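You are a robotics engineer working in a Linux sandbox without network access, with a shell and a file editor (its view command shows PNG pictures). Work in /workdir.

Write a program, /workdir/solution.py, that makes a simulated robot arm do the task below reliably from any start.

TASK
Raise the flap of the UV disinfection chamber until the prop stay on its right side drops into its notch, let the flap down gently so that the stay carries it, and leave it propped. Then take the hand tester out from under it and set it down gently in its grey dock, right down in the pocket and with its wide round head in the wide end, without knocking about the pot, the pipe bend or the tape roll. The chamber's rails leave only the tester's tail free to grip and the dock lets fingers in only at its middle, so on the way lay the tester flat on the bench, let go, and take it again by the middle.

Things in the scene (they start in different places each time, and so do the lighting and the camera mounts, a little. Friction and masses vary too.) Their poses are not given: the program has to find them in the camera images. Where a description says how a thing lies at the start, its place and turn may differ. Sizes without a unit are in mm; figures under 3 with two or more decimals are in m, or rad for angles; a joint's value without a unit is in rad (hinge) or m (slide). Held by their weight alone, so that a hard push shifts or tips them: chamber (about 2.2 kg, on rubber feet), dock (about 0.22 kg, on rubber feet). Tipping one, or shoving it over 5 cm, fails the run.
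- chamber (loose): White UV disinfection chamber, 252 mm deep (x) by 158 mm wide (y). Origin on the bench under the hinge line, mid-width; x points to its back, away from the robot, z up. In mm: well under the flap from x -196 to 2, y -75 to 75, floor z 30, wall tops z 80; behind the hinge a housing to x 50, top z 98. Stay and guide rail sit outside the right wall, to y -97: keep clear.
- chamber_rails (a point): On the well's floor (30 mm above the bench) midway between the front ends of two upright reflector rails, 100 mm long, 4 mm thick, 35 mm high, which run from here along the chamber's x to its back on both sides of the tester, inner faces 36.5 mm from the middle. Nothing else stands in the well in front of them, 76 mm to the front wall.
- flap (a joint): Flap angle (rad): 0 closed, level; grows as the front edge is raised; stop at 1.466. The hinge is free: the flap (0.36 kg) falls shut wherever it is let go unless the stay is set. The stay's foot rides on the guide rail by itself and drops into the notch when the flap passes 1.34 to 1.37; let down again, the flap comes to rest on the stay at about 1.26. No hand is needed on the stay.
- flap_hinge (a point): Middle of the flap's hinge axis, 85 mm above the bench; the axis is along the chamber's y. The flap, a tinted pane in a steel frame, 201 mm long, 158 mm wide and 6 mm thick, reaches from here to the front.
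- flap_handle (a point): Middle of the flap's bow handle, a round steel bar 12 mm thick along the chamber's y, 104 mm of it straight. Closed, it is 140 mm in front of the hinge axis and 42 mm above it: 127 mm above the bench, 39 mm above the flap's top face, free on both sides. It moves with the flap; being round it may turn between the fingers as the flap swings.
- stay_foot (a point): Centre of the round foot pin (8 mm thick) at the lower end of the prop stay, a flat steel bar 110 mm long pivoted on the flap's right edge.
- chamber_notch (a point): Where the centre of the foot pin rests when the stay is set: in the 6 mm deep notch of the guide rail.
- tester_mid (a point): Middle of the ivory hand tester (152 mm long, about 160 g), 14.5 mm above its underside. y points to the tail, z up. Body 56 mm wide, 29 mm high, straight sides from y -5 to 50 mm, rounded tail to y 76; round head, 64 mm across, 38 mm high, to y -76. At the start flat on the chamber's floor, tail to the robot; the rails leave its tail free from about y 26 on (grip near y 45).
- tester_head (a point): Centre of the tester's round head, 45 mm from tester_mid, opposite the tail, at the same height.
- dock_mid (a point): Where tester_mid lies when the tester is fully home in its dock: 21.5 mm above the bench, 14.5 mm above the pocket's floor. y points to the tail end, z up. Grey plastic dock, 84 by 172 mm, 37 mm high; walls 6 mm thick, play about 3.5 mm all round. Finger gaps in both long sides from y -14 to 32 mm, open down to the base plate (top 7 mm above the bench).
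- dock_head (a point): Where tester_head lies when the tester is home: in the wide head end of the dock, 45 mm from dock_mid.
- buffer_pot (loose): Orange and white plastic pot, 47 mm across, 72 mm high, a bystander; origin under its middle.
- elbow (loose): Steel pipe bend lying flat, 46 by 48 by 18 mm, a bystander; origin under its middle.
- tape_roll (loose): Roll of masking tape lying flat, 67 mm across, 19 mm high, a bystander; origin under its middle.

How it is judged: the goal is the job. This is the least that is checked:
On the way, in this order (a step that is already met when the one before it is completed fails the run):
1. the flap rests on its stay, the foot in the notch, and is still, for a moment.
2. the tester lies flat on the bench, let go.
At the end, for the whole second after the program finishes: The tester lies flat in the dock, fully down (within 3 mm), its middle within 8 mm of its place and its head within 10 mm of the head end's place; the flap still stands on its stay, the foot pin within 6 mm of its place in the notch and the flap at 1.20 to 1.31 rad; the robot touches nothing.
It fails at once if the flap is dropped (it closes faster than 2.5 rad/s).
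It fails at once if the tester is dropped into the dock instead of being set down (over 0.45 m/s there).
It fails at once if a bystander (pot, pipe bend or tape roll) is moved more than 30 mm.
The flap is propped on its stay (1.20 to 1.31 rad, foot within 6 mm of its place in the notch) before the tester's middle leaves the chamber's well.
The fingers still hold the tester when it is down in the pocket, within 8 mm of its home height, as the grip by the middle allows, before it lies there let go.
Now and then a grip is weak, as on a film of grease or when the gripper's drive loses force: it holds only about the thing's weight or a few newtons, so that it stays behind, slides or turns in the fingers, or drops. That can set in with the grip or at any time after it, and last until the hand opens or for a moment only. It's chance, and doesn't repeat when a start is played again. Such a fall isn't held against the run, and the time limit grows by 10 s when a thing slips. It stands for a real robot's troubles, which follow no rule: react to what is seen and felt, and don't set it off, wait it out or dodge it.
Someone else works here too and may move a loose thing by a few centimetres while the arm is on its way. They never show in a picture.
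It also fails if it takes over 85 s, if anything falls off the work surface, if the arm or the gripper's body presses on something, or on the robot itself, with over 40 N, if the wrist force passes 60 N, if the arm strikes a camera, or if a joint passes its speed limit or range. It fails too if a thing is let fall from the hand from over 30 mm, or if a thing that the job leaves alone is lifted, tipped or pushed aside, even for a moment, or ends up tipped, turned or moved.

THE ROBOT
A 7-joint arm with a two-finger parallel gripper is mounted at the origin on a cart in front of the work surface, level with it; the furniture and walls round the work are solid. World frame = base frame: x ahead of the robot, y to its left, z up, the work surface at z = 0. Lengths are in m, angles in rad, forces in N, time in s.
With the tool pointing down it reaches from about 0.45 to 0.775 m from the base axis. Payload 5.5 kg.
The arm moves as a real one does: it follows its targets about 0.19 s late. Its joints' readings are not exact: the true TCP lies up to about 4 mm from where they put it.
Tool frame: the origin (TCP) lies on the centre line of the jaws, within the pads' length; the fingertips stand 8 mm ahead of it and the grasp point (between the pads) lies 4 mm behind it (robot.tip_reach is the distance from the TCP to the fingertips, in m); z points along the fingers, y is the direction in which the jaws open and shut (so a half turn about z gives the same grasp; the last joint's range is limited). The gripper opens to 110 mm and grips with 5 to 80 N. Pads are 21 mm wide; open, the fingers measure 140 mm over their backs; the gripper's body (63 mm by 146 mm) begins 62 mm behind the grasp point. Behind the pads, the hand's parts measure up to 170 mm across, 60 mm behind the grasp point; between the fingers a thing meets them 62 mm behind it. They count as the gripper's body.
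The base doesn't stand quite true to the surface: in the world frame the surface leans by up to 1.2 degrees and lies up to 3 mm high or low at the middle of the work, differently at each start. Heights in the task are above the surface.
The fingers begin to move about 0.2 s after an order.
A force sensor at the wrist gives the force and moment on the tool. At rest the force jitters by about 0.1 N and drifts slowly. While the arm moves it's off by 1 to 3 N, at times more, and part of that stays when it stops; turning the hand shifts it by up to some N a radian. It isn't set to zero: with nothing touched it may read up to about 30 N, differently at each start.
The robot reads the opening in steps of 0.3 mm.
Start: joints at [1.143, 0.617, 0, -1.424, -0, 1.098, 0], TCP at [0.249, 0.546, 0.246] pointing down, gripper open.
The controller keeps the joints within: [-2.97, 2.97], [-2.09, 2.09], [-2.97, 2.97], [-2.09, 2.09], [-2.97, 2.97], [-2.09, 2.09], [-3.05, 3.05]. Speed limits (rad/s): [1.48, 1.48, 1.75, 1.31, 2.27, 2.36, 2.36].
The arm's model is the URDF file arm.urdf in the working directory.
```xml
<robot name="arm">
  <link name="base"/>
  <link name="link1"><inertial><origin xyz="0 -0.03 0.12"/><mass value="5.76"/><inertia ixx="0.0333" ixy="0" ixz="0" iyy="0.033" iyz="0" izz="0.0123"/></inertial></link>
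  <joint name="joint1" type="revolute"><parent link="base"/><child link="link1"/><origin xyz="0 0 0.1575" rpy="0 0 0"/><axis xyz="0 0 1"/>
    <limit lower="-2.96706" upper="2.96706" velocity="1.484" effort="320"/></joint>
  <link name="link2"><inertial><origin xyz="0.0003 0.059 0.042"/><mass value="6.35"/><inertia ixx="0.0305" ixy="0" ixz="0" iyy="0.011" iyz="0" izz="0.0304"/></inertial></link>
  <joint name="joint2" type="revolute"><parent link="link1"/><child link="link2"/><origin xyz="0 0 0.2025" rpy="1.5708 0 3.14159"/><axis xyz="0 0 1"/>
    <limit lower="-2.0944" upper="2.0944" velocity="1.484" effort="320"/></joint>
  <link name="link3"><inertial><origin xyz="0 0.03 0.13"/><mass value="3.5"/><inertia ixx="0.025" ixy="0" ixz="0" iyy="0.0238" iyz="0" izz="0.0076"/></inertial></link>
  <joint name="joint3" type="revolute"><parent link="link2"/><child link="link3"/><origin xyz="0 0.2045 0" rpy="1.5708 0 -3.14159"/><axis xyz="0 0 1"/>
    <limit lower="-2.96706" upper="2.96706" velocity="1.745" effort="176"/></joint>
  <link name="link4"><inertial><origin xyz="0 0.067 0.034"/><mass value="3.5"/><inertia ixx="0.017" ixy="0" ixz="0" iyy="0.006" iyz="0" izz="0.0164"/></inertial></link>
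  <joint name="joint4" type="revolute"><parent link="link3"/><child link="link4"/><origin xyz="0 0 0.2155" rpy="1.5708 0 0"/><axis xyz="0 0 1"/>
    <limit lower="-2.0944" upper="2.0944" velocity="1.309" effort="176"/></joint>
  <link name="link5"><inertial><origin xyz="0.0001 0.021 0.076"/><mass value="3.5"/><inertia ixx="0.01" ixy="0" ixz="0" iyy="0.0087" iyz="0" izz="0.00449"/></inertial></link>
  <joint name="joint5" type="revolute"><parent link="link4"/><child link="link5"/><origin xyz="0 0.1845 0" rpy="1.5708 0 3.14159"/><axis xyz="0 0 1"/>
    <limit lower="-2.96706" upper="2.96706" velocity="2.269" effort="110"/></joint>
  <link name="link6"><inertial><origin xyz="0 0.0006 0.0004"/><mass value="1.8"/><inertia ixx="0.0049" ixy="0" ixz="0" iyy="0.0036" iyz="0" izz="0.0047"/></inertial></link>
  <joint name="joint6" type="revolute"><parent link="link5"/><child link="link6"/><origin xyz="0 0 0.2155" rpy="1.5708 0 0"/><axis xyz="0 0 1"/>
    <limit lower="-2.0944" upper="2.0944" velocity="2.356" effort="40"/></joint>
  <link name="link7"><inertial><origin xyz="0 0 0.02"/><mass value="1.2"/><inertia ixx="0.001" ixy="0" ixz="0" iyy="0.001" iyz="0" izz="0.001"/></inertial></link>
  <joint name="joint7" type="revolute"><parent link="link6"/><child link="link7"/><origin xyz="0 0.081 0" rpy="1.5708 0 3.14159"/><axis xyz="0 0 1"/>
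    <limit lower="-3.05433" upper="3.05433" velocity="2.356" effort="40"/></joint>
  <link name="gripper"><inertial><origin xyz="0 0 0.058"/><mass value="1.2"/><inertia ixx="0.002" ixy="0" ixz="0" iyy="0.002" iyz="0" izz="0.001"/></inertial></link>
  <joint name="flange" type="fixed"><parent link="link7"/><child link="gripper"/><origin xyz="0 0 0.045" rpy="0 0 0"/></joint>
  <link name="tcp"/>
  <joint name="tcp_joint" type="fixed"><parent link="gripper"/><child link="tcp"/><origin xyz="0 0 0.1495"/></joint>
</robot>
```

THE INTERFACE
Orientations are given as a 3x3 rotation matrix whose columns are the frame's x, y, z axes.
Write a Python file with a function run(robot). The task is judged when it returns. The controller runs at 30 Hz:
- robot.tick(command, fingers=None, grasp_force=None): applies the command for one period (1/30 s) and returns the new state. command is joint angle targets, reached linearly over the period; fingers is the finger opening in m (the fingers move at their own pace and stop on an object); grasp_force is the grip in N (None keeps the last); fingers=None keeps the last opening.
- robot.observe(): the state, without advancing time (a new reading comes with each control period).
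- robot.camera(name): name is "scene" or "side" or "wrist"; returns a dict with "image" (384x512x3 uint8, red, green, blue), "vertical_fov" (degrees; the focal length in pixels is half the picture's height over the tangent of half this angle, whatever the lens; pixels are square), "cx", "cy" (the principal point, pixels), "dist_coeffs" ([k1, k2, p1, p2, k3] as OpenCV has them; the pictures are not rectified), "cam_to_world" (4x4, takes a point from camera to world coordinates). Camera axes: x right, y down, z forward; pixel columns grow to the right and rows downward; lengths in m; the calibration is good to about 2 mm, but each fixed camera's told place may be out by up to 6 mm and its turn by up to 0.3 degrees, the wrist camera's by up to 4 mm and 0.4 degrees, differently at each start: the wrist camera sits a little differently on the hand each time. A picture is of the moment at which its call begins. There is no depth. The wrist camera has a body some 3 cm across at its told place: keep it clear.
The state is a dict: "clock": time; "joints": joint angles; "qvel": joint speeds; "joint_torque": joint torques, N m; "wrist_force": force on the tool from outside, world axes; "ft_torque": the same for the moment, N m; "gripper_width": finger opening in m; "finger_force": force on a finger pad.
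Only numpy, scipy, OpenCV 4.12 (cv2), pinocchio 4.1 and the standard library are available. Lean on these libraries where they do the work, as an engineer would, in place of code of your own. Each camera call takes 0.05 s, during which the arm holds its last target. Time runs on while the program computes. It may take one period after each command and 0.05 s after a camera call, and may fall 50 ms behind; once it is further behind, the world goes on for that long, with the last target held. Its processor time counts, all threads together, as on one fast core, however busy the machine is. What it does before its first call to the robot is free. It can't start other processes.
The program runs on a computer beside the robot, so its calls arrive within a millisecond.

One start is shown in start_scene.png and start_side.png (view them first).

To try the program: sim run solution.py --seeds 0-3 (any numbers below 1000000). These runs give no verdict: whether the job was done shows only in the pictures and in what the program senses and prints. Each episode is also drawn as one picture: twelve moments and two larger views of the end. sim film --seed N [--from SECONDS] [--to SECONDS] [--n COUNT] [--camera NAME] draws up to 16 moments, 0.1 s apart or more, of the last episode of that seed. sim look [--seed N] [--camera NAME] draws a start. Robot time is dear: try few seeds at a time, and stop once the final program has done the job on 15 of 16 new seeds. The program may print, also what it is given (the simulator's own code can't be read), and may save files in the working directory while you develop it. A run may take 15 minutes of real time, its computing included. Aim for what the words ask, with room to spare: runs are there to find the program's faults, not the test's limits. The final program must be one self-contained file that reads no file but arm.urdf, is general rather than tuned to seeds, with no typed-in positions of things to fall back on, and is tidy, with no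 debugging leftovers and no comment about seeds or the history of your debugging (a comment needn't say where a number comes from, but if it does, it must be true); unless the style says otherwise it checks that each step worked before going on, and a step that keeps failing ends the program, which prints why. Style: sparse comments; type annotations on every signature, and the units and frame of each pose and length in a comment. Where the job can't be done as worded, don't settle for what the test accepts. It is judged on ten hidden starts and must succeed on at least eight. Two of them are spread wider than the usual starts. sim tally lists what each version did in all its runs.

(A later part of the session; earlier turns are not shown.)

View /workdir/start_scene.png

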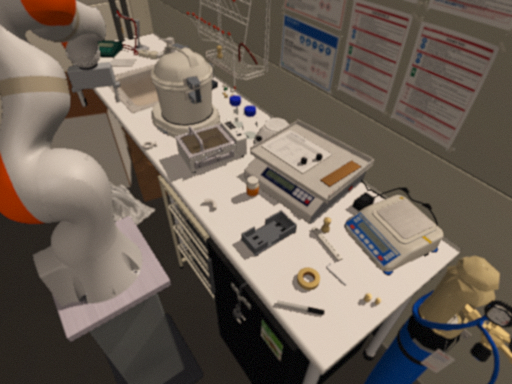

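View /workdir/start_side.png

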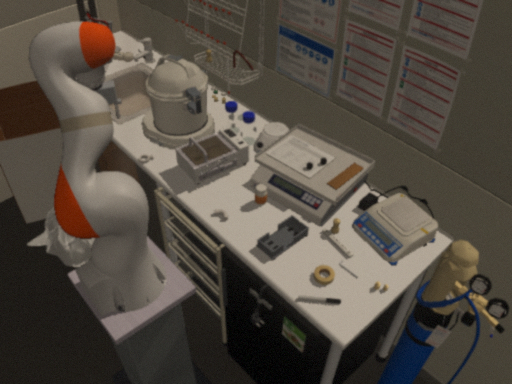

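```bash
cd /workdir; python3 - <<'E'
s=open('dev/core.py').read()
s=s.replace("cv2.blur(values, (2, 2), anchor=(0, 0)) if False else values","values")
s=s.replace('''    def move(self, *poses: Array, speed: float = 0.35, limit: float = 22.0, settle: float = 0.35) -> None:
        """Move through TCP poses; on a push above `limit` back off and fail."""
        rest = self.force()
        path = self.plan(poses, speed)
        if self.follow(path, lambda: np.linalg.norm(self.force(2) - rest) > limit, settle):
            push = self.force(10) - rest
            back = shift(*(0.008 * push / np.linalg.norm(push))) @ self.pose
            self.follow(self.plan([back], 0.05), lambda: False)
            raise Failure(f"the hand bumped into something at {self.pose[:3, 3].round(3)}")
''','''    def move(self, *poses: Array, speed: float = 0.35, limit: float = 20.0, settle: float = 0.35,
             watch: Callable[[], None] | None = None) -> None:
        """Move through TCP poses, calling `watch` five times a second; a push above `limit` fails."""
        rest = self.force()
        path = self.plan(poses, speed)
        try:
            for count, joints in enumerate(list(path) + [path[-1]] * round(settle / PERIOD)):
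                self.tick(joints)
                if np.linalg.norm(self.force(2) - rest) > limit:
                    self.target = path[max(0, min(count, len(path)) - 10)]
                    self.ease_to(self.target)
                    raise Failure(f"the hand bumped into something at {self.pose[:3, 3].round(3)}")
                if watch and count % 6 == 5:
                    watch()
        except Slipped:
            self.halt()
            raise
''')
open('dev/core_old.py','w').write(s)
E
cat > solution.py <<'E'
"""Prop the UV chamber's flap open, then move the hand tester by way of the bench into its dock.

Lengths are in m, angles in rad, forces in N and times in s. A pose is a 4x4 matrix that takes points
from a thing's own frame to the world frame, unless a comment names another frame. Frames, z up:
  chamber: origin on the bench under the middle of the hinge, x to its back
  tester:  origin under its middle, x to its head
  dock:    origin on the bench under its middle, x to its head end
"""
from __future__ import annotations

from dataclasses import dataclass
from itertools import product
from typing import Any, Callable, Sequence

import cv2
import numpy as np
import pinocchio as pin
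from numpy.linalg import inv, norm
from scipy.ndimage import map_coordinates, uniform_filter1d
from scipy.optimize import least_squares
from scipy.spatial.transform import Rotation

cv2.setNumThreads(1)

Array = np.ndarray
PERIOD = 1 / 30  # s


class Failure(Exception):
    """A step did not work."""


class Unreachable(Failure):
    """A pose is out of the arm's reach."""


class Slipped(Failure):
    """A thing moved in the fingers or left them."""


# ---------------------------------------------------------------- geometry

def shift(x: float = 0.0, y: float = 0.0, z: float = 0.0) -> Array:
    """Translation, m."""
    pose = np.eye(4)
    pose[:3, 3] = x, y, z
    return pose


def turn(x: float = 0.0, y: float = 0.0, z: float = 0.0) -> Array:
    """Rotation by a rotation vector, rad."""
    pose = np.eye(4)
    pose[:3, :3] = pin.exp3(np.array([x, y, z], float))
    return pose


def apply(pose: Array, points: Array) -> Array:
    """Points (m) taken from a pose's own frame to its parent frame."""
    return points @ pose[:3, :3].T + pose[:3, 3]


def heading(pose: Array) -> float:
    """Direction of a pose's x axis about its parent's z axis, rad."""
    return float(np.arctan2(pose[1, 0], pose[0, 0]))


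def slant(pose: Array) -> float:
    """Angle between a pose's z axis and its parent's, rad."""
    return float(np.arccos(np.clip(pose[2, 2], -1, 1)))


def gap(a: Array, b: Array) -> float:
    """Distance between the origins of two poses, m."""
    return float(norm(a[:3, 3] - b[:3, 3]))


def rectangle(x: float, y: float, z: float, length: float, width: float) -> Array:
    """Corners of a level rectangle about (x, y, z), `length` along x; all in m."""
    return np.array([[-1, -1, 0], [1, -1, 0], [1, 1, 0], [-1, 1, 0]]) * [length / 2, width / 2, 0] + [x, y, z]


def circle(x: float, y: float, z: float, radius: float) -> Array:
    """Points on a level circle about (x, y, z); all in m."""
    angles = np.linspace(0, 2 * np.pi, 16, endpoint=False)
    return np.column_stack([x + radius * np.cos(angles), y + radius * np.sin(angles), np.full(16, z)])


def lattice(low: Sequence[float], high: Sequence[float]) -> Array:
    """Points that fill a box between two corners, m."""
    return np.array(list(product(*(np.linspace(a, b, 2 + int((b - a) / 0.02)) for a, b in zip(low, high)))))


def clearance(points: Array, boxes: Array) -> float:
    """Least distance (m, negative inside) from points to boxes given by two corners in the same frame."""
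    outside = np.maximum(boxes[:, None, 0] - points, points - boxes[:, None, 1])
    return float(np.min(norm(np.maximum(outside, 0), axis=2) + np.minimum(outside.max(axis=2), 0)))


DOWN = turn(y=np.pi)  # tool pointing down, with the wrist camera on the parent frame's +x side
ACROSS = turn(z=-np.pi / 2) @ DOWN  # the same with the camera on the -y side and the jaws along x


# ---------------------------------------------------------------- arm

class Arm:
    """Straight-line moves of the TCP, watched by the wrist force sensor."""

    def __init__(self, robot: Any) -> None:
        self.model = pin.buildModelFromUrdf("arm.urdf")
        self.data = self.model.createData()
        self.tcp = self.model.getFrameId("tcp")
        self.robot = robot
        self.state = robot.observe()
        self.target = np.array(self.state["joints"], float)
        self.forces = [np.array(self.state["wrist_force"])]

    def fk(self, joints: Array) -> Array:
        """TCP pose."""
        pin.framesForwardKinematics(self.model, self.data, joints)
        return self.data.oMf[self.tcp].homogeneous

    def ik(self, pose: Array, seed: Array | None = None) -> Array:
        """Joints for a TCP pose, with the elbow kept upright."""
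        if seed is None:
            bearing = np.arctan2(pose[1, 3], pose[0, 3])
            seed = np.array([bearing, 0.7, 0, -1.5, 0, 0.95, -heading(turn(z=-bearing) @ pose @ DOWN)])
        joints = seed.copy()
        for _ in range(20):
            now = self.fk(joints)
            error = np.concatenate([pose[:3, 3] - now[:3, 3], pin.log3(pose[:3, :3] @ now[:3, :3].T)])
            if np.abs(error).max() < 1e-5:
                if (np.abs(joints) < self.model.upperPositionLimit - 0.015).all() and joints[3] < -0.3:
                    return joints
                break
            jacobian = pin.computeFrameJacobian(self.model, self.data, joints, self.tcp, pin.LOCAL_WORLD_ALIGNED)
            jacobian[:, 2] = 0
            step = jacobian.T @ np.linalg.solve(jacobian @ jacobian.T + 1e-6 * np.eye(6), error)
            joints += step * min(1.0, 0.4 / np.abs(step).max())
        raise Unreachable(f"the arm cannot reach {pose[:3, 3].round(3)}")

    def reaches(self, *poses: Array) -> bool:
        """Whether the TCP can take these poses and pass from each to the next."""
        try:
            self.knots(self.ik(poses[0]), poses[1:], 0.05)
        except Unreachable:
            return False
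        return True

    def knots(self, first: Array, poses: Sequence[Array], spacing: float) -> Array:
        """Joints at most `spacing` (m) apart along straight lines from joints `first` through TCP poses."""
        knots = [first]
        for pose in poses:
            first, last = knots[-1], self.ik(pose)
            start = self.fk(first)
            count = 1 + int(max(gap(start, pose), 0.13 * np.abs(last - first).max()) / spacing)
            for share in np.linspace(0, 1, count + 1)[1:]:
                seed = first + share * (last - first)
                via = self.fk(seed)
                via[:3, 3] = start[:3, 3] + share * (pose[:3, 3] - start[:3, 3])
                knots.append(self.ik(via, seed))
        return np.array(knots)

    def plan(self, poses: Sequence[Array], speed: float, settle: float) -> Array:
        """Joint targets, one per period, through TCP poses at a speed (m/s), then at rest for `settle` s."""
        knots = self.knots(self.target, poses, 0.02)
        lengths = norm(np.diff([self.fk(joints)[:3, 3] for joints in knots], axis=0), axis=1)
        swings = np.max(np.abs(np.diff(knots, axis=0)) / (0.7 * self.model.velocityLimit), axis=1)
        times = np.cumsum(np.r_[0, np.maximum(lengths / speed, swings) + 1e-4])
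        clock = np.arange(-4, (times[-1] + settle) / PERIOD + 5) * PERIOD
        path = np.column_stack([np.interp(clock, times, column) for column in knots.T])
        return uniform_filter1d(path, 9, axis=0, mode="nearest")

    @property
    def pose(self) -> Array:
        """Measured TCP pose."""
        return self.fk(np.asarray(self.state["joints"], float))

    @property
    def width(self) -> float:
        """Finger opening, m."""
        return float(self.state["gripper_width"])

    def force(self, periods: int = 3) -> Array:
        """Recent mean wrist force in world axes, sensor offset included."""
        return np.mean(self.forces[-periods:], axis=0)

    def tick(self, joints: Array, opening: float | None = None, grip: float | None = None) -> None:
        self.target = joints
        self.state = self.robot.tick(joints, opening, grip)
        self.forces.append(np.array(self.state["wrist_force"]))

    def wait(self, seconds: float) -> None:
        for _ in range(round(seconds / PERIOD)):
            self.tick(self.target)

    def halt(self) -> None:
        """Stop at the place where the arm is now, which lags behind its target."""
        here, stride = np.array(self.state["joints"], float), 0.9 * self.model.velocityLimit * PERIOD
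        for _ in range(10):
            self.tick(self.target + (here - self.target) / max(1.0, np.max(np.abs(here - self.target) / stride)))

    def fingers(self, opening: float, grip: float | None = None, wait: bool = True) -> None:
        """Order a finger opening (m), and wait until the fingers have come to rest."""
        self.tick(self.target, opening, grip)
        if wait:
            self.wait(0.3)
            for _ in range(20):
                before = self.width
                self.wait(0.1)
                if abs(self.width - before) < 0.0004:
                    break

    def move(self, *poses: Array, speed: float = 0.35, limit: float = 20.0, settle: float = 0.35,
             watch: Callable[[], None] | None = None) -> None:
        """Move through TCP poses, calling `watch` several times a second; a push above `limit` fails."""
        rest = self.force()
        try:
            for count, joints in enumerate(self.plan(poses, speed, settle)):
                self.tick(joints)
                if norm(self.force(2) - rest) > limit:
                    raise Failure(f"the hand bumped into something at {self.pose[:3, 3].round(3)}")
                if watch and count % 6 == 5:
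                    watch()
        except Failure:
            self.halt()
            raise

    def touch(self, pose: Array, push: float = 4.0) -> bool:
        """Creep down to a TCP pose; True if something pushed back with `push` on the way."""
        rest = self.force()
        for joints in self.plan([pose], 0.012, 0.2):
            self.tick(joints)
            change = self.force(2) - rest
            if change[2] > push or norm(change) > 3 * push:
                self.halt()
                return True
        return False


# ---------------------------------------------------------------- pictures

def darkness(rgb: Array) -> Array:
    return -np.log(rgb @ np.full(3, 1 / 3, np.float32) + 4)


def warmth(rgb: Array) -> Array:
    """Red over blue, which shadows hardly change."""
    return np.log((rgb[..., 0] + 4) / (rgb[..., 2] + 4))


def standout(values: Array, size: int, contrast: float) -> Array:
    """How far (0 to 1) patches narrower than `size` pixels rise above their surroundings."""
    return np.clip(cv2.morphologyEx(values, cv2.MORPH_TOPHAT, np.ones((size, size), np.uint8)) / contrast, 0, 1)


class Grid:
    """Square cells (m) about the origin of a pose's xy plane: columns along x, rows along y."""

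    def __init__(self, pose: Array, half_x: float, half_y: float, cell: float) -> None:
        self.pose, self.cell = pose, cell
        cols, rows = int(np.ceil(half_x / cell)), int(np.ceil(half_y / cell))
        self.size = (2 * cols + 1, 2 * rows + 1)
        self.from_pixel = np.array([[cell, 0, -cols * cell], [0, cell, -rows * cell], [0, 0, 1]])

    def place(self, col: float, row: float) -> Array:
        """Pose of a cell."""
        return self.pose @ shift(*(self.from_pixel @ [col, row, 1])[:2])

    def centres(self) -> Array:
        """World points (m) of all cells."""
        cols, rows = np.meshgrid(*map(np.arange, self.size))
        local = np.dstack([cols, rows, np.ones_like(cols)]) @ self.from_pixel.T * [1, 1, 0]
        return apply(self.pose, local)

    def draw(self, *outlines: Array) -> Array:
        """Mask of polygons given by world points (m)."""
        mask = np.zeros(self.size[::-1], np.uint8)
        for outline in outlines:
            pixels = (apply(inv(self.pose), outline)[:, :2] - self.from_pixel[:2, 2]) / self.cell
            cv2.fillPoly(mask, [np.round(16 * pixels).astype(np.int32)], 1, shift=4)
        return mask


def stamp(outlines: Sequence[Array], angle: float, cell: float, border: float = 0.0) -> Array:
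    """Mask of polygons (m) turned by an angle, with their frame's origin in its middle."""
    half = max(norm(outline[:, :2], axis=1).max() for outline in outlines) + border
    return Grid(turn(z=-angle), half, half, cell).draw(*outlines)


class Picture:
    def __init__(self, shot: dict, mount_error: Array = np.eye(4)) -> None:
        """`mount_error` is the true camera's pose in the told camera's frame."""
        self.rgb = np.asarray(shot["image"], np.float32)
        self.focal = self.rgb.shape[0] / 2 / np.tan(np.radians(shot["vertical_fov"]) / 2)  # pixels
        self.matrix = np.array([[self.focal, 0, shot["cx"]], [0, self.focal, shot["cy"]], [0, 0, 1]])
        self.distortion = np.asarray(shot["dist_coeffs"], float)
        self.pose = np.asarray(shot["cam_to_world"], float) @ mount_error

    def project(self, points: Array) -> Array:
        """Pixels of world points (m)."""
        local = apply(inv(self.pose), points)
        return cv2.projectPoints(local, np.zeros(3), np.zeros(3), self.matrix, self.distortion)[0][:, 0]

    def rays(self, pixels: Array) -> Array:
        """Unit vectors through pixels, in world axes."""
        flat = cv2.undistortPoints(np.asarray(pixels, float)[:, None], self.matrix, self.distortion)[:, 0]
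        rays = np.column_stack([flat, np.ones(len(flat))]) @ self.pose[:3, :3].T
        return rays / norm(rays, axis=1, keepdims=True)

    def rectify(self, grid: Grid) -> Array:
        """The picture as it would lie on a grid's plane."""
        to_camera = (inv(self.pose) @ grid.pose)[:3, [0, 1, 3]] @ grid.from_pixel
        maps = cv2.initUndistortRectifyMap(self.matrix, self.distortion, inv(to_camera), np.eye(3), grid.size,
                                           cv2.CV_32FC1)
        return cv2.remap(self.rgb, *maps, cv2.INTER_LINEAR, borderMode=cv2.BORDER_REPLICATE)


@dataclass
class Marks:
    """Convex patches (m, in a thing's frame) where `channel` is at least `contrast` above the surroundings."""
    outlines: list[Array]
    channel: Callable[[Array], Array]
    contrast: float

    def kernel(self, angle: float, cell: float, border: float) -> Array:
        """Filter for the mean inside the patches less the mean in a border (m) round them."""
        inside = stamp(self.outlines, angle, cell, border)
        size = 2 * round(border / cell) + 1
        ring = cv2.dilate(inside, cv2.getStructuringElement(cv2.MORPH_ELLIPSE, (size, size))) - inside
        return (inside / inside.sum() - ring / ring.sum()).astype(np.float32)

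    def samples(self, spacing: float) -> Array:
        """Points (m) along the outlines, points just ahead of them, and their patches' centres."""
        rows = []
        for outline in self.outlines:
            for a, b in zip(outline, np.roll(outline, -1, axis=0)):
                count = max(1, int(norm(b - a) / spacing))
                for share in (np.arange(count) + 1) / (count + 1):
                    rows.append([a + share * (b - a), a + (share + 0.01) * (b - a), outline.mean(axis=0)])
        return np.transpose(rows, (1, 0, 2))


def search(evidence: Array, marks: Marks, grid: Grid, degrees: Sequence[float], border: float) -> tuple[Array, float]:
    """Pose on a grid at which marks best match an evidence map (0 to 1), and its score (at most 1)."""
    best = (-np.inf, (0, 0), 0.0)
    for angle in np.radians(degrees):
        _, peak, _, where = cv2.minMaxLoc(cv2.filter2D(evidence, -1, marks.kernel(angle, grid.cell, border)))
        best = max(best, (peak, where, angle))
    return grid.place(*best[1]) @ turn(z=best[2]), best[0]


def fit(picture: Picture, marks: Marks, guess: Array, doubt: Sequence[float],
        reaches: Sequence[int] = (10, 5, 3), spacing: float = 0.002) -> tuple[Array, float]:
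    """Pull a pose onto the edges of its marks; returns it and the share of the edges found there.

    `doubt` is the guess's error along (m) and about (rad) its own axes; `reaches` are in pixels.
    """
    values = cv2.GaussianBlur(marks.channel(picture.rgb), (0, 0), 0.7)
    points, ahead, centres = marks.samples(spacing)
    change = np.zeros(6)

    def moved(change: Array) -> Array:
        return guess @ shift(*(change * doubt)[:3]) @ turn(*(change * doubt)[3:])

    def residuals(change: Array) -> Array:
        pixels = picture.project(apply(moved(change), points[found]))
        return np.r_[np.sum((pixels - edges[found]) * normals[found], axis=1), change]

    def loss(squares: Array) -> Array:
        """Cauchy loss for the edges, plain squares for the distance from the guess."""
        knee = np.r_[np.full(found.sum(), (reach / 5) ** 2), np.full(6, 1e6)]
        ratio = 1 + squares / knee
        return np.array([knee * np.log(ratio), 1 / ratio, np.zeros_like(ratio)])

    for reach in reaches:
        at, onward, inner = (picture.project(apply(moved(change), p)) for p in (points, ahead, centres))
        normals = (onward - at)[:, ::-1] * [1, -1]
        normals *= (np.sign(np.sum(normals * (at - inner), axis=1)) / norm(normals, axis=1))[:, None]
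        steps = np.arange(-reach - 1, reach + 1.1, 0.5)
        lines = at[:, None] + steps[:, None] * normals[:, None]
        profiles = map_coordinates(values, [lines[..., 1], lines[..., 0]], order=1, cval=np.nan)
        drops = np.nan_to_num(profiles[:, :-4] - profiles[:, 4:])
        peaks = 1 + np.argmax(drops[:, 1:-1] * (1 - 0.3 * np.abs(steps[3:-3]) / reach), axis=1)
        before, top, after = (drops[np.arange(len(at)), peaks + k] for k in (-1, 0, 1))
        between = np.clip(0.25 * (after - before) / np.maximum(2 * top - before - after, 1e-6), -0.5, 0.5)
        edges = at + (steps[peaks + 2] + between)[:, None] * normals
        found = top > marks.contrast
        if found.sum() < 8:
            return guess, 0.0
        change = least_squares(residuals, change, loss=loss, max_nfev=6, ftol=1e-3).x
    return moved(change), float(np.sum(np.abs(residuals(change)[:-6]) < 1.0) / len(points))


# ---------------------------------------------------------------- the things (m, each in its own frame)

# Tool frame: outlines of the open finger pads as the wrist camera sees them; the body and the camera.
PAD = np.array([[-1, 55, 8], [1, 55, 8], [1, 55, -17.8], [1, 57.8, -17.8], [-1, 57.8, -17.8], [-1, 57.8, 8]])
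PADS = [PAD * [0.0103, side * 0.001, 0.001] for side in (1, -1)]
GRASP_POINT = shift(z=-0.004)
HAND = np.vstack([lattice((-0.032, -0.085, -0.13), (0.032, 0.085, -0.064)),
                  lattice((-0.092, -0.034, -0.142), (-0.062, -0.003, -0.112))])

PANE_HEIGHT = 0.088
PANE = Marks([rectangle(-0.103, 0, PANE_HEIGHT, 0.160, 0.1255)], warmth, 0.06)
HINGE = shift(z=0.085)
HANDLE = shift(-0.140, -0.022, 0.042)  # from the hinge; right of the middle, away from the clutter on the left
HANDLE_RADIUS = 0.006
WELL_FLOOR = 0.030
CHAMBER_OUTLINE = rectangle(-0.076, -0.009, 0, 0.252, 0.176)
CHAMBER_BOXES = np.array([
    [(-202, -79, 0), (50, 79, 30)], [(2, -79, 0), (50, 79, 98)], [(-202, -79, 0), (-196, 79, 80)],
    [(-202, -79, 0), (2, -75, 80)], [(-202, 75, 0), (2, 79, 80)],
    [(-120, -75, 0), (-20, -36.5, 65)], [(-120, 36.5, 0), (-20, 75, 65)],  # rails and lamps
    [(-185, -97, 40), (-15, -79, 68)], [(-80, -97, 55), (-15, -79, 160)],  # guide rail and stay
    [(-34, -79, 80), (10, 79, 180)], [(-64, -79, 180), (10, 79, 280)],  # propped flap
]) / 1000

BUTTON = np.array([-0.0026, -0.0109, 0.029])
BUTTON_RADIUS = 0.0057
DISPLAY = (-0.0369, 0.003, 0.029)
TESTER_MARKS = Marks([rectangle(*DISPLAY, 0.0338, 0.0185), circle(*BUTTON, BUTTON_RADIUS)], darkness, 0.12)
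TESTER_OUTLINE = rectangle(0, 0, 0, 0.152, 0.064)
TESTER_END = np.array([0.062, 0, 0.014])  # centre of the rounding at its head end; the tail's mirrors it
TAIL, MIDDLE = -0.045, -0.009  # x of the two grips
GRIP_HEIGHT = 0.0175
TAIL_LEAN = 0.17  # rad, keeps the wrist and its camera clear of the propped flap

DOCK_FLOOR, DOCK_RIM = 0.007, 0.037
DOCK_BODY = Marks([rectangle(0, 0, 0, 0.172, 0.084)], darkness, 0.3)
DOCK_PADS = Marks([rectangle(x, y, 0.0073, 0.018, 0.012) for x in (0.0507, -0.0441) for y in (-0.014, 0.014)],
                  darkness, 0.15)
DOCK_CONTACTS = np.array([[-0.070, -0.014, 0.0075], [-0.070, 0.014, 0.0075]])
DOCK_BOXES = np.array([
    [(-86, -42, 0), (86, 42, 7)], [(80, -42, 0), (86, 42, 37)], [(-86, -38, 0), (-80, 38, 37)],
    [(14, -42, 0), (86, -36, 37)], [(14, 36, 0), (86, 42, 37)],
    [(-86, -38, 0), (-32, -32, 37)], [(-86, 32, 0), (-32, 38, 37)],
]) / 1000

OPENING = 0.076  # of the fingers round the tester
CARRY_HEIGHT = 0.094  # of the tester's underside: clears the chamber's walls and the pot


def grip_at(x: float, lean: float = 0.0, roll: float = 0.0, flip: float = 0.0, z: float = GRIP_HEIGHT) -> Array:
    """TCP pose in the tester's frame for a grip at (x, z), m; a positive lean tips the hand to the tail."""
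    return shift(x, 0, z) @ turn(x=roll) @ turn(y=-lean) @ turn(z=flip) @ DOWN @ inv(GRASP_POINT)


def raised(pose: Array, height: float) -> Array:
    """The pose moved up by a height, m."""
    return shift(z=height) @ pose


# ---------------------------------------------------------------- finding things

def mount_error(shot: dict, hand: Array) -> Array:
    """The wrist camera's true pose in its told frame, from the open finger pads; `hand` is the TCP pose."""
    picture = Picture(shot)
    pads = Marks([apply(inv(picture.pose) @ hand, pad) for pad in PADS], darkness, 0.25)
    pose, share = fit(picture, pads, picture.pose, [0.003] * 3 + [0.004] * 3, (16, 6, 3))
    if share < 0.35:
        raise Failure("the wrist camera does not show the finger pads")
    return inv(pose) @ picture.pose


def bench_view(pictures: Sequence[Picture], grid: Grid) -> Array:
    return sum(picture.rectify(grid) for picture in pictures) / len(pictures)


def dimness(rgb: Array) -> Array:
    """Darkness above that of the lit bench."""
    values = darkness(rgb)
    return values - np.percentile(values, 20)


def within_reach(plane: Array, cell: float) -> Grid:
    """Grid over the part of a plane in front of the robot that the arm can work on."""
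    return Grid(plane @ shift(*apply(inv(plane), np.array([0.56, 0, 0]))[:2]) @ turn(z=-heading(plane)),
                0.27, 0.58, cell)


def spot_chamber(pictures: Sequence[Picture]) -> Array:
    """Rough chamber pose from the fixed cameras."""
    grid = within_reach(shift(z=PANE_HEIGHT), 0.005)
    rgb = bench_view(pictures, grid)
    evidence = np.minimum(standout(warmth(rgb), 41, 0.25), standout(darkness(rgb), 41, 0.4))
    pose, score = search(evidence, PANE, grid, range(-36, 37, 4), 0.015)
    if score < 0.25:
        raise Failure("the chamber is not in sight")
    return raised(pose, -PANE_HEIGHT)


def spot_dock(pictures: Sequence[Picture], bench: Array) -> Array:
    """Rough dock pose from the fixed cameras, perhaps end for end."""
    grid = within_reach(bench @ shift(z=0.02), 0.005)
    rgb = bench_view(pictures, grid)
    pose, score = search(np.clip((dimness(rgb) - 0.1) / 0.7, 0, 1), DOCK_BODY, grid, range(-90, 90, 6), 0.025)
    if score < 0.3:
        raise Failure("the dock is not in sight")
    return pose @ shift(z=-0.02)


def find_chamber(picture: Picture, guess: Array) -> Array | None:
    """Chamber pose from the pane in a wrist picture, if the flap is shut."""
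    grid = Grid(guess @ shift(-0.05, 0, PANE_HEIGHT), 0.23, 0.17, 0.004)
    pose, _ = search(standout(warmth(picture.rectify(grid)), 51, 0.2), PANE, grid, range(-21, 22, 3), 0.012)
    pose, share = fit(picture, PANE, pose @ shift(z=-PANE_HEIGHT), [0.005, 0.005, 0.006, 0.012, 0.012, 0.05],
                      (12, 6, 3), 0.005)
    return pose if share > 0.5 else None


def find_dock(picture: Picture, guess: Array) -> Array | None:
    """Dock pose from the rubber pads on its floor; the brass contacts tell its tail end."""
    grid = Grid(guess @ shift(z=DOCK_FLOOR), 0.15, 0.11, 0.002)
    evidence = standout(darkness(picture.rectify(grid)), 11, 0.5)
    pose = search(evidence, DOCK_PADS, grid, range(-24, 25, 3), 0.004)[0] @ shift(z=-DOCK_FLOOR)
    pads_middle = np.mean(DOCK_PADS.outlines, axis=(0, 1))[0]
    warm = cv2.blur(warmth(picture.rgb), (3, 3))
    pose = max((pose, pose @ shift(2 * pads_middle) @ turn(z=np.pi)), key=lambda candidate: map_coordinates(
        warm, picture.project(apply(candidate, DOCK_CONTACTS)).T[::-1], order=1).sum())
    pose, share = fit(picture, DOCK_PADS, pose, [0.005, 0.005, 0.006, 0.004, 0.004, 0.05], (6, 4, 3))
    return pose if share > 0.5 else None


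def blue_spots(picture: Picture) -> list[Array]:
    """World points (m) of things like the tester's blue button, ranged by their size."""
    blue = standout(-cv2.GaussianBlur(warmth(picture.rgb + 12), (0, 0), 1.0), 51, 1.0)
    spots = []
    for contour in cv2.findContours((blue > 0.22).astype(np.uint8), cv2.RETR_EXTERNAL, cv2.CHAIN_APPROX_NONE)[0]:
        area = cv2.contourArea(contour)
        if 30 < area < 2500 and area > 0.8 * cv2.contourArea(cv2.convexHull(contour)):
            rays = picture.rays(contour[:, 0])
            across = np.arccos(np.min(rays @ rays.T)) + 0.5 / picture.focal
            middle = picture.rays([cv2.fitEllipse(contour)[0]])[0]
            spots.append(picture.pose[:3, 3] + middle * 2 * BUTTON_RADIUS / across)
    return spots


ATTITUDES = Rotation.from_euler(
    "ZYX", list(product(range(0, 360, 8), range(-45, 91, 15), (-30, 0, 30))), degrees=True).as_matrix()
BEZEL, BESIDE_BEZEL = (Marks([rectangle(*DISPLAY, 0.0338 + more, 0.0185 + more)], darkness, 0).samples(0.008)[0]
                       - BUTTON for more in (-0.002, 0.007))


def find_tester(picture: Picture) -> Array | None:
    """Tester pose, at any slant that shows its button and display."""
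    dark = cv2.GaussianBlur(darkness(picture.rgb), (0, 0), 1.2)
    best, best_share = None, 0.55
    for button in blue_spots(picture)[:6]:
        centre = picture.project(button[None])[0]
        view = inv(picture.pose)
        origin = apply(view, button)

        def mean_darkness(offsets: Array) -> Array:
            local = np.einsum("aij,pj->api", view[:3, :3] @ ATTITUDES, offsets) + origin
            pixels = centre + picture.focal * (local[..., :2] / local[..., 2:] - origin[:2] / origin[2])
            return map_coordinates(dark, [pixels[..., 1], pixels[..., 0]], order=0, mode="nearest").mean(axis=1)

        facing = ATTITUDES[:, :, 2] @ (picture.pose[:3, 3] - button) > 0
        scores = (mean_darkness(BEZEL) - mean_darkness(BESIDE_BEZEL)) * facing + 0.1 * ATTITUDES[:, 2, 2]
        for index in np.argsort(-scores)[:3]:
            if scores[index] < 0.25 or best_share > 0.8:
                break
            guess = shift(*button)
            guess[:3, :3] = ATTITUDES[index]
            pose, share = fit(picture, TESTER_MARKS, guess @ shift(*-BUTTON), [0.01, 0.01, 0.015, 0.3, 0.3, 0.2],
                              (8, 5, 3, 3))
            if share > best_share:
                best, best_share = pose, share
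    return best


def button_pixel(picture: Picture, near: Array) -> Array:
    """Middle of the blue in a window round a pixel."""
    left, top = np.maximum(np.round(near).astype(int) - 32, 0)
    values = -cv2.blur(warmth(picture.rgb[top:top + 65, left:left + 65] + 12), (3, 3))
    moments = cv2.moments((values > np.median(values) + 0.2).astype(np.uint8))
    if moments["m00"] < 150:
        return np.full(2, 1e4)
    return np.array([left + moments["m10"] / moments["m00"], top + moments["m01"] / moments["m00"]])


class BenchMap:
    """What stands on the bench, from the fixed cameras."""

    def __init__(self, bench: Array, first: Sequence[Picture], recent: Sequence[Sequence[Picture]]) -> None:
        """`first` is from before the arm came over the bench; in `recent` its shadow lies in different places."""
        self.grid = within_reach(bench, 0.005)
        views = [bench_view(pictures, self.grid) for pictures in recent]
        detail = np.min([np.maximum(standout(darkness(rgb), 7, 1), standout(-darkness(rgb), 7, 1))
                         for rgb in views], axis=0)
        start = dimness(bench_view(first, self.grid))
        self.shade = (start > 0.2).astype(np.float32)
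        self.tall = np.min([warmth(rgb) - np.median(warmth(rgb)) for rgb in views], axis=0) > 0.4
        self.low = (detail > 0.13) | self.tall | ((start > 1.1) & (dimness(views[-1]) > 1.1))

    def spots(self, chamber: Array, dock: Array, near: Array, pull: float) -> list[Array]:
        """Tester poses on the bench, those with most room first; `pull` is room (m) traded per m from `near`."""
        grid = self.grid
        walls = grid.draw(apply(chamber, CHAMBER_OUTLINE)) > 0
        low = self.low | walls | (grid.draw(apply(dock, DOCK_BODY.outlines[0])) > 0)
        low[[0, -1]] = low[:, [0, -1]] = True
        low_room, tall_room = (cv2.distanceTransform((~mask).astype(np.uint8), cv2.DIST_L2, 5) * grid.cell
                               for mask in (low, self.tall | walls))
        centres = grid.centres()
        ranked = []
        for angle in np.radians(range(-90, 91, 15)):
            body = stamp([TESTER_OUTLINE, rectangle(-0.028, 0, 0, 0.065, OPENING + 0.03)], angle, grid.cell)
            hand = stamp([rectangle(-0.038, 0, 0, 0.125, 0.170)], angle, grid.cell)
            room = np.minimum(np.minimum(cv2.erode(low_room, body), cv2.erode(tall_room, hand) + 0.01), 0.04)
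            score = (room - 0.05 * cv2.filter2D(self.shade, -1, body / body.sum()) - 0.004 * abs(angle)
                     - pull * norm(centres - near[:3, 3], axis=2))
            wrists = centres[..., :2] + (TAIL - 0.272 * TAIL_LEAN) * np.array([np.cos(angle), np.sin(angle)])
            score[(norm(wrists, axis=2) < 0.425) | (norm(wrists, axis=2) > 0.72) | (room < 0.008)] = -1
            _, peak, _, where = cv2.minMaxLoc(score)
            if peak > -1:
                ranked.append((peak, where, angle))
        return [grid.place(*where) @ turn(z=angle) for _, where, angle in sorted(ranked, reverse=True)]


# ---------------------------------------------------------------- the job

class FlapSwing:
    """Leads the gripped handle round the hinge, giving way to forces across its path."""

    def __init__(self, arm: Arm, chamber: Array, lean: float) -> None:
        """`lean` (rad) is how far the hand tips back, off the flap's edge, as the flap comes up."""
        self.arm, self.chamber, self.lean = arm, chamber, lean
        self.angle = 0.0
        self.give = np.zeros(3)  # m, towards the hinge and along it
        self.rest = np.zeros(3)

    def hand(self, angle: float) -> Array:
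        """TCP pose at a flap angle; the turning bar rolls along a pad towards the fingertips."""
        lean = self.lean * min(angle / 1.2, 1)
        depth = 0.008 - HANDLE_RADIUS * (angle - lean)  # m, of the bar behind the TCP
        return self.chamber @ HINGE @ turn(y=angle) @ HANDLE @ turn(y=lean - angle) @ ACROSS @ shift(z=depth)

    def step(self, angle: float, limit: float) -> float:
        """Go to a flap angle in one period; returns the force on the hand in the opening direction."""
        axes = (self.chamber @ turn(y=angle + np.arctan2(HANDLE[2, 3], -HANDLE[0, 3])))[:3, :3]
        force = (self.arm.force(2) - self.rest) @ axes
        if self.arm.width < HANDLE_RADIUS:
            self.arm.halt()
            raise Slipped("the handle slipped out of the fingers")
        if norm(force) > limit:
            raise Failure(f"the flap resists at {angle:.2f} rad")
        self.give[:2] = np.clip(self.give[:2] + 0.00017 * PERIOD * (force[:2] + [1, 0]), -0.015, 0.015)
        self.arm.tick(self.arm.ik(shift(*axes @ self.give) @ self.hand(angle), self.arm.target))
        self.angle = angle
        return float(force[2])

    def swing(self, angle: float, limit: float = 25.0) -> float:
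        """Swing smoothly to a flap angle; returns the force in the opening direction there."""
        start = self.angle
        phases = np.linspace(0, np.pi, int((0.5 + 2.4 * abs(angle - start)) / PERIOD))
        for share in np.r_[(1 - np.cos(phases)) / 2, np.ones(6)]:
            force = self.step(start + share * (angle - start), limit)
        return force

    def prop(self) -> None:
        """Raise the flap past the notch and let it down until the stay is felt."""
        for top in (1.41, 1.44):
            self.swing(top)
            self.arm.fingers(0, 6, wait=False)
            unloaded = self.swing(1.29)
            while self.angle > 1.19:
                if self.step(self.angle - 0.04 * PERIOD, 25.0) > unloaded + 2.5:
                    self.arm.halt()
                    return
            self.arm.fingers(0, 15, wait=False)
        raise Failure("the stay did not catch")


class Job:
    def __init__(self, robot: Any) -> None:
        self.robot = robot
        self.arm = Arm(robot)
        self.first_pictures = self.fixed_pictures()
        self.recent_pictures = [self.first_pictures]
        self.chamber = spot_chamber(self.first_pictures)
        self.bench = np.eye(4)  # its xy plane is the bench top
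        self.dock = np.eye(4)
        self.dock_measured = False
        self.mount = np.eye(4)  # true wrist camera in the told one's frame
        self.grip = np.eye(4)  # TCP in the held tester's frame
        self.button = np.zeros(2)  # pixel of the held tester's button

    def fixed_pictures(self) -> list[Picture]:
        return [Picture(self.robot.camera(name)) for name in ("scene", "side")]

    def look(self) -> Picture:
        return Picture(self.robot.camera("wrist"), self.mount)

    def survey(self) -> None:
        self.recent_pictures = [self.recent_pictures[-1], self.fixed_pictures()]

    def flat(self, pose: Array, height: float = 0.0) -> Array:
        """The pose laid parallel to the bench at a height (m) above it."""
        local = inv(self.bench) @ pose
        return self.bench @ shift(*local[:2, 3], height) @ turn(z=heading(local))

    def height(self, pose: Array) -> float:
        """Height of a pose's origin above the bench, m."""
        return float((inv(self.bench) @ pose)[2, 3])

    # ------------------------------------------------------------ flap

    def overhead(self, x: float = -0.12) -> Array:
        """TCP pose over the chamber at its x (m), with the fingertips above the propped flap."""
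        return self.chamber @ shift(x, -0.03, 0.315) @ ACROSS

    def prop_flap(self) -> None:
        arm = self.arm
        arm.move(self.overhead(-0.22), self.overhead(), speed=0.5, settle=0.45)
        shot = self.robot.camera("wrist")
        self.mount = mount_error(shot, arm.pose)
        chamber = find_chamber(Picture(shot, self.mount), self.chamber)
        if chamber is None:
            self.chamber = spot_chamber(self.fixed_pictures())
        else:
            self.chamber = chamber
        for _ in range(4):
            try:
                self.raise_flap()
            except Failure as trouble:
                print(f"flap: {trouble}")
            arm.fingers(0.028)
            clear = arm.pose @ shift(z=-0.03)
            arm.move(clear, speed=0.1, settle=0)
            arm.fingers(0.11, wait=False)
            arm.move(self.overhead((inv(self.chamber) @ clear)[0, 3] - 0.01), self.overhead(), speed=0.3)
            picture = self.look()
            if find_chamber(picture, self.chamber) is None and find_tester(picture) is not None:
                self.survey()
                return
        raise Failure("the flap could not be propped")

    def raise_flap(self) -> None:
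        arm = self.arm
        for _ in range(3):
            arm.move(self.chamber @ shift(-0.12, -0.025, 0.195) @ ACROSS, settle=0.45)
            chamber = find_chamber(self.look(), self.chamber)
            if chamber is None:
                raise Failure("the shut flap is not in sight")
            moved, self.chamber, self.bench = gap(chamber, self.chamber), chamber, chamber
            if moved < 0.012:
                break
        for lean in (0.2, 0.15, 0.1, 0.05, 0.0):
            flap = FlapSwing(arm, self.chamber, lean)
            if arm.reaches(flap.hand(1.44) @ shift(z=-0.01), flap.hand(1.25) @ shift(z=-0.035)):
                break
        else:
            raise Unreachable("the raised handle would be out of reach")
        arm.fingers(0.055, wait=False)
        arm.move(raised(flap.hand(0), 0.035), speed=0.2, settle=0)
        arm.move(flap.hand(0), speed=0.07, limit=12, settle=0.45)
        flap.rest = arm.force()
        seen, share = fit(self.look(), PANE, self.chamber, [0.003] * 3 + [0.002] * 3, (8, 3), 0.005)
        if share < 0.25 or gap(seen, self.chamber) > 0.004:
            raise Failure("the chamber has been moved")
        arm.fingers(0, 15)
        if abs(arm.width - 2 * HANDLE_RADIUS) > 0.003:
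            raise Failure("the fingers missed the handle")
        try:
            flap.prop()
        except Slipped:
            raise
        except Failure:
            flap.swing(0 if flap.angle < 1.3 else 1.27, limit=45)
            raise

    # ------------------------------------------------------------ tester: looking and gripping

    def in_well(self, tester: Array) -> bool:
        """Whether the tester's middle is in or above the chamber's well."""
        x, y, _ = (inv(self.chamber) @ tester)[:3, 3]
        return -0.2 < x < 0 and abs(y) < 0.079

    def in_dock(self, tester: Array) -> bool:
        """Whether the tester's middle is in or above the dock."""
        x, y, _ = (inv(self.dock) @ tester)[:3, 3]
        return abs(x) < 0.086 and abs(y) < 0.042

    def lying(self, picture: Picture, tester: Array) -> Array | None:
        """The tester's pose refined as lying flat on the floor under it, if the picture agrees."""
        floor = WELL_FLOOR if self.in_well(tester) else DOCK_FLOOR if self.in_dock(tester) else 0.0
        if slant(inv(self.bench) @ tester) > 0.2 or abs(self.height(tester) - floor) > 0.012:
            return None
        guess = self.flat(tester @ shift(*DISPLAY), floor + DISPLAY[2]) @ inv(shift(*DISPLAY))
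        pose, share = fit(picture, TESTER_MARKS, guess, [0.005, 0.005, 0.0005, 0.001, 0.001, 0.1], (8, 4, 3))
        return pose if share > 0.55 else None

    def viewpoint(self, tester: Array) -> Array:
        """TCP pose for a close look at the tester."""
        if self.in_well(tester):
            return self.chamber @ shift(-0.168, -0.012, 0.135) @ turn(y=-TAIL_LEAN) @ DOWN
        near_chamber = clearance(apply(inv(self.chamber), tester[None, :3, 3]), CHAMBER_BOXES) < 0.075
        for height, flip, x in product((0.17 if near_chamber else 0.105, 0.22), (0, np.pi), (0, 0.04)):
            pose = self.flat(tester, height) @ turn(z=flip) @ shift(x + MIDDLE) @ DOWN
            if self.arm.reaches(pose) and self.room(pose) > 0.01:
                return pose
        return self.lookout(tester)

    def lookout(self, near: Array) -> Array:
        """TCP pose for a wide look round a pose, clear of the propped flap."""
        local = inv(self.chamber) @ near
        return self.chamber @ shift(min(local[0, 3], -0.12), min(local[1, 3], -0.03), 0.315) @ DOWN

    def room(self, hand: Array, opening: float = OPENING) -> float:
        """Clearance (m) between the hand at a TCP pose and the bench, the chamber and the dock."""
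        finger = lattice((-0.011, opening / 2, -0.06), (0.011, opening / 2 + 0.015, 0.008))
        points = apply(hand, np.vstack([HAND, finger, finger * [1, -1, 1]]))
        return min(clearance(apply(inv(self.chamber), points), CHAMBER_BOXES),
                   clearance(apply(inv(self.dock), points), DOCK_BOXES),
                   apply(inv(self.bench), points)[:, 2].min() + 0.004)

    def go_over(self, pose: Array) -> None:
        """Take the empty hand to a TCP pose, high up unless the straight way is clear."""
        start = self.arm.pose
        between = [shift(*share * (pose - start)[:3, 3]) @ end if end is start else
                   shift(*share * (start - pose)[:3, 3]) @ end for end in (start, pose) for share in (0.25, 0.5)]
        if min(map(self.room, between)) > 0.004 and self.arm.reaches(start, pose):
            self.arm.move(pose, speed=0.25, settle=0.45)
        else:
            self.arm.move(*(raised(end, 0.315 - self.height(end)) for end in (start, pose)), pose, settle=0.45)

    def locate_tester(self, guess: Array) -> tuple[Array, bool]:
        """The tester's pose from close by, and whether it lies flat."""
        view = self.viewpoint(guess)
        for wide in (True, False, False, False):
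            self.go_over(view)
            picture = self.look()
            tester = find_tester(picture)
            if tester is None:
                if not wide and gap(view, self.lookout(guess)) < 0.001:
                    break
                view = self.lookout(guess)
                continue
            lying = self.lying(picture, tester)
            guess = tester if lying is None else lying
            if gap(view, self.viewpoint(guess)) < 0.025:
                return guess, lying is not None
            view = self.viewpoint(guess)
        raise Failure("the tester is not in sight, or not face up")

    def choose_grip(self, tester: Array, dock_next: bool) -> tuple[Array, float, bool]:
        """TCP pose in the tester's frame, finger opening (m), and whether it is the grip for the dock."""
        pitch = float(np.arcsin(-tester[2, 0]))  # rad, head down
        options = [(grip_at(MIDDLE, flip=flip), True) for flip in (0, np.pi) if dock_next
                   and (not self.dock_measured or self.arm.reaches(self.dock @ grip_at(MIDDLE, flip=flip)))]
        stations = (TAIL, TAIL - 0.006, -0.027, MIDDLE) if self.in_well(tester) else (MIDDLE, -0.027, TAIL)
        leans = (TAIL_LEAN, 0.3) if self.in_well(tester) else (0.0, TAIL_LEAN)
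        options += [(grip_at(x, lean + np.clip(pitch, -0.6, 0.6) * (abs(pitch) > 0.05), roll, flip, z), False)
                    for roll, flip, z, lean, x in product((0, 0.2, -0.2), (0, np.pi), (GRIP_HEIGHT, 0.025),
                                                          leans, stations)]
        for margin, opening in ((0.003, OPENING), (0.0, 0.066)):
            for grip, for_dock in options:
                hand = tester @ grip
                above = hand @ shift(z=-0.04)
                if min(self.room(hand, opening), self.room(above, opening)) > margin and self.arm.reaches(hand, above):
                    return grip, opening, for_dock
        raise Failure("there is no room for the fingers round the tester")

    def take(self, tester: Array, flat: bool, grip: Array, opening: float) -> None:
        """Close the fingers on the tester and note how it sits in them."""
        arm, hand = self.arm, tester @ grip
        arm.fingers(opening, wait=False)
        self.go_over(hand @ shift(z=-0.04))
        seen, share = fit(self.look(), TESTER_MARKS, tester, [0.003, 0.003, 0.002, 0.01, 0.01, 0.03], (8, 3))
        if share < 0.4 or gap(seen, tester) > 0.005:
            raise Failure("the tester has been moved")
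        arm.move(hand, speed=0.05, limit=8)
        arm.fingers(0, 60)
        if not 0.048 < arm.width < 0.060:
            raise Failure("the fingers missed the tester")
        picture = self.look()
        doubt = [0.004, 0.003, 0.0005, 0.002, 0.002, 0.04] if flat else [0.005, 0.005, 0.005, 0.1, 0.1, 0.1]
        seen, share = fit(picture, TESTER_MARKS, tester, doubt, (14, 6, 3))
        self.grip = inv(seen if share > 0.4 else tester) @ arm.pose
        self.button = button_pixel(picture, picture.project(apply(seen, BUTTON[None]))[0])
        if self.button[0] > picture.rgb.shape[1]:
            raise Failure("the tester is not seen in the fingers")

    def check_hold(self) -> None:
        if self.arm.width < 0.04 or norm(button_pixel(self.look(), self.button) - self.button) > 4:
            raise Slipped("the tester slipped")

    def carry(self, *poses: Array, speed: float, limit: float = 12.0, settle: float = 0.3) -> None:
        """Move the held tester through poses."""
        self.arm.move(*(pose @ self.grip for pose in poses), speed=speed, limit=limit, settle=settle,
                      watch=self.check_hold)

    def held(self) -> Array:
        """Pose of the held tester."""
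        return self.arm.pose @ inv(self.grip)

    def let_go(self) -> None:
        """Open the fingers and draw them off the tester."""
        arm = self.arm
        arm.fingers(OPENING if self.room(arm.pose) > 0 else 0.066)
        arm.move(arm.pose @ shift(z=-0.045), speed=0.12, settle=0)

    # ------------------------------------------------------------ tester: moving it

    def way_out(self, tester: Array) -> list[Array]:
        """Tester poses from where it lies up to carrying height; from the well, on past the flap and stay."""
        if not self.in_well(tester):
            return [raised(tester, 0.01), self.flat(tester, max(CARRY_HEIGHT, self.height(tester) + 0.03))]
        x, y, z = (inv(self.chamber) @ tester)[:3, 3]
        rear = min(x, -0.111)
        level = self.chamber @ turn(z=heading(inv(self.chamber) @ tester))
        return [raised(tester, 0.01)] + [shift(*self.chamber[:3, :3] @ point) @ level for point in (
            (rear, y, max(z + 0.02, 0.066)), (rear, y, CARRY_HEIGHT), (-0.148, y, CARRY_HEIGHT + 0.002),
            (-0.148, -0.155, CARRY_HEIGHT + 0.002))]

    def choose_spot(self, start: Array, grip: Array, pull: float = 0.06) -> Array:
        """Free tester pose on the bench that can be reached from a tester pose, with a grip and then by the middle."""
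        self.survey()
        bench = BenchMap(self.bench, self.first_pictures, self.recent_pictures)
        for spot in bench.spots(self.chamber, self.dock, start, pull):
            if self.arm.reaches(start @ grip, raised(spot, CARRY_HEIGHT) @ grip, raised(spot, -0.008) @ grip):
                return spot
        raise Failure("there is no free place on the bench")

    def to_bench(self, tester: Array, flat: bool, grip: Array, opening: float) -> Array:
        """Move the tester to a free place on the bench; returns its pose there."""
        way = self.way_out(tester)
        spot = self.choose_spot(way[-1], grip)
        self.take(tester, flat, grip, opening)
        self.carry(*way[:3], speed=0.08, settle=0.1)
        self.carry(*way[3:], raised(spot, CARRY_HEIGHT), speed=0.22, settle=0)
        self.carry(raised(spot, 0.009), speed=0.12)
        if not self.arm.touch(raised(spot, -0.006) @ self.grip):
            raise Failure("the tester did not reach the bench")
        self.check_hold()
        self.bench = raised(self.bench, np.clip(self.height(self.held()), -0.004, 0.004))
        self.let_go()
        return spot

    def measure_dock(self, picture: Picture) -> bool:
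        dock = find_dock(picture, self.dock)
        if dock is not None:
            self.dock, self.dock_measured = dock, True
        return dock is not None

    def to_dock(self, tester: Array, grip: Array, opening: float) -> None:
        arm = self.arm
        self.dock = spot_dock(self.fixed_pictures(), self.bench) if not self.dock_measured else self.dock
        self.take(tester, True, grip, opening)
        self.carry(*self.way_out(tester), speed=0.15, settle=0)
        for _ in range(3):
            hover = self.flat(self.dock, CARRY_HEIGHT) @ self.grip
            views = [hover @ shift(x, 0.085) for x in (0.05, 0.025, 0.0)]
            view = next((pose for pose in views if arm.reaches(arm.pose, pose)), views[-1])
            self.carry(view @ inv(self.grip), speed=0.25, settle=0.45)
            if not self.measure_dock(self.look()):
                self.dock = spot_dock(self.fixed_pictures(), self.bench)
                continue
            home = self.dock @ shift(z=DOCK_FLOOR)
            self.carry(self.flat(home, CARRY_HEIGHT), self.dock @ shift(z=DOCK_RIM + 0.007), speed=0.15)
            touched = arm.touch(home @ shift(z=-0.0045) @ self.grip)
            self.check_hold()
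            if touched and abs((inv(home) @ self.held())[2, 3]) < 0.005:
                self.let_go()
                return
            print("dock: the tester did not go down into the pocket")
            self.carry(self.flat(self.held(), CARRY_HEIGHT), speed=0.1)
        raise Failure("the tester could not be seated")

    def is_home(self, tester: Array) -> bool:
        local = inv(self.dock) @ tester
        return norm(local[:2, 3]) < 0.006 and abs(heading(local)) < 0.08

    def recover(self) -> Array:
        """Empty the hand after a failed step; returns a guess at the tester's pose."""
        self.let_go()
        return self.held()

    def move_tester(self) -> None:
        arm = self.arm
        self.dock = spot_dock(self.first_pictures, self.bench)
        guess = self.chamber @ shift(-0.1, 0, WELL_FLOOR)
        arm.fingers(OPENING, wait=False)
        arm.move(*(self.chamber @ shift(-0.19, -0.03, z) @ turn(y=-TAIL_LEAN) @ DOWN for z in (0.305, 0.2)),
                 self.viewpoint(guess), settle=0)
        rested = seated = False
        for _ in range(8):
            tester, flat = self.locate_tester(guess)
            if seated and flat and self.is_home(tester):
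                return
            on_bench = flat and not self.in_well(tester) and not self.in_dock(tester)
            rested, seated = rested or on_bench, False
            grip, opening, for_dock = self.choose_grip(tester, rested and flat and not self.in_well(tester))
            try:
                if for_dock:
                    self.to_dock(tester, grip, opening)
                    guess, seated = self.dock, True
                else:
                    guess = self.to_bench(tester, flat, grip, opening)
            except Failure as trouble:
                print(f"tester: {trouble}")
                guess = self.recover()
        raise Failure("the tester could not be brought into the dock")


def run(robot: Any) -> None:
    try:
        job = Job(robot)
        job.prop_flap()
        job.move_tester()
    except Failure as trouble:
        print(f"Gave up: {trouble}")
    else:
        print("The flap is propped and the tester is in its dock.")
E
cat > dev/t3.py <<'E'
from solution import *
from dev.u import save,big
import pickle,glob,os,time
np.set_printoptions(precision=4,suppress=True,linewidth=160)
class R:
    def observe(s): return dict(joints=np.zeros(7),wrist_force=np.zeros(3))
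arm=Arm(R())
def show(pic,outlines,pose,f=2,im=None,col=(255,0,0)):
    if im is None: im=big(pic.rgb.astype('u1'),f)
    for o in outlines: cv2.polylines(im,[((pic.project(apply(pose,o))+.5)*f*16-8).astype('i4')],True,col,1,cv2.LINE_AA,4)
    return im
def showmap(bm,rgb,spot):
    im=rgb.astype('u1').copy(); im[bm.low]=im[bm.low]*.5+[120,0,0]; im[bm.tall]=[0,200,0]
    if spot is not None:
        for o,c in((rectangle(-0.038, 0, 0, 0.125, 0.170),[0,60,60]),(TESTER_OUTLINE,[0,0,127])):
            m=bm.grid.draw(apply(spot,o))>0; im[m]=im[m]*.5+c
    return cv2.resize(im.transpose(1,0,2)[::-1,::-1],None,fx=2.8,fy=2.8,interpolation=0)
if __name__=='__main__':
  o,log=pickle.load(open('data/p3.pkl','rb'))
  E=mount_error(o[2],arm.fk(o[2]['state']['joints'])); C=find_chamber(Picture(o[2],E),shift(.63,.27,0))
  for i,c in enumerate(o):
    if c['name']!='wrist': continue
    p=Picture(c,E); t=time.time(); T=find_tester(p); t=time.time()-t
    if T is None: print(i,None,len(blue_spots(p)),t); continue
    L=inv(C)@T; H=inv(T)@arm.fk(c['state']['joints'])
    print(i,L[:3,3]*1e3,np.degrees(pin.log3(L[:3,:3])),len(blue_spots(p)),round(t,3),H[:3,3]*1e3,np.degrees(pin.log3((H@DOWN)[:3,:3])),button_pixel(p,p.project(apply(T,BUTTON[None]))[0]))
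  ims=[]
  for f in sorted(glob.glob('data/s_*.pkl'),key=os.path.getmtime):
    s=pickle.load(open(f,'rb')); ps=[Picture(s[n]) for n in('scene','side')]
    C=spot_chamber(ps); D=spot_dock(ps,np.eye(4));t=time.time(); bm=BenchMap(np.eye(4),ps,[ps]); st=C@shift(-.148,-.155,.096); sp=bm.spots(C,D,st,.06); g=grip_at(TAIL,TAIL_LEAN)
    ok=[arm.reaches(st@g,raised(x,CARRY_HEIGHT)@g,raised(x,-.008)@g) for x in sp]
    print(C[:2,3],D[:2,3],np.degrees(heading(D)).round(),np.array(ok,int),time.time()-t)
    ims.append(showmap(bm,bench_view(ps,bm.grid),sp[ok.index(True)] if any(ok) else None))
  save('m.png',np.vstack([np.hstack(ims[i:i+3]) for i in (0,3,6,9)]))
E
python3 -m dev.t3
```

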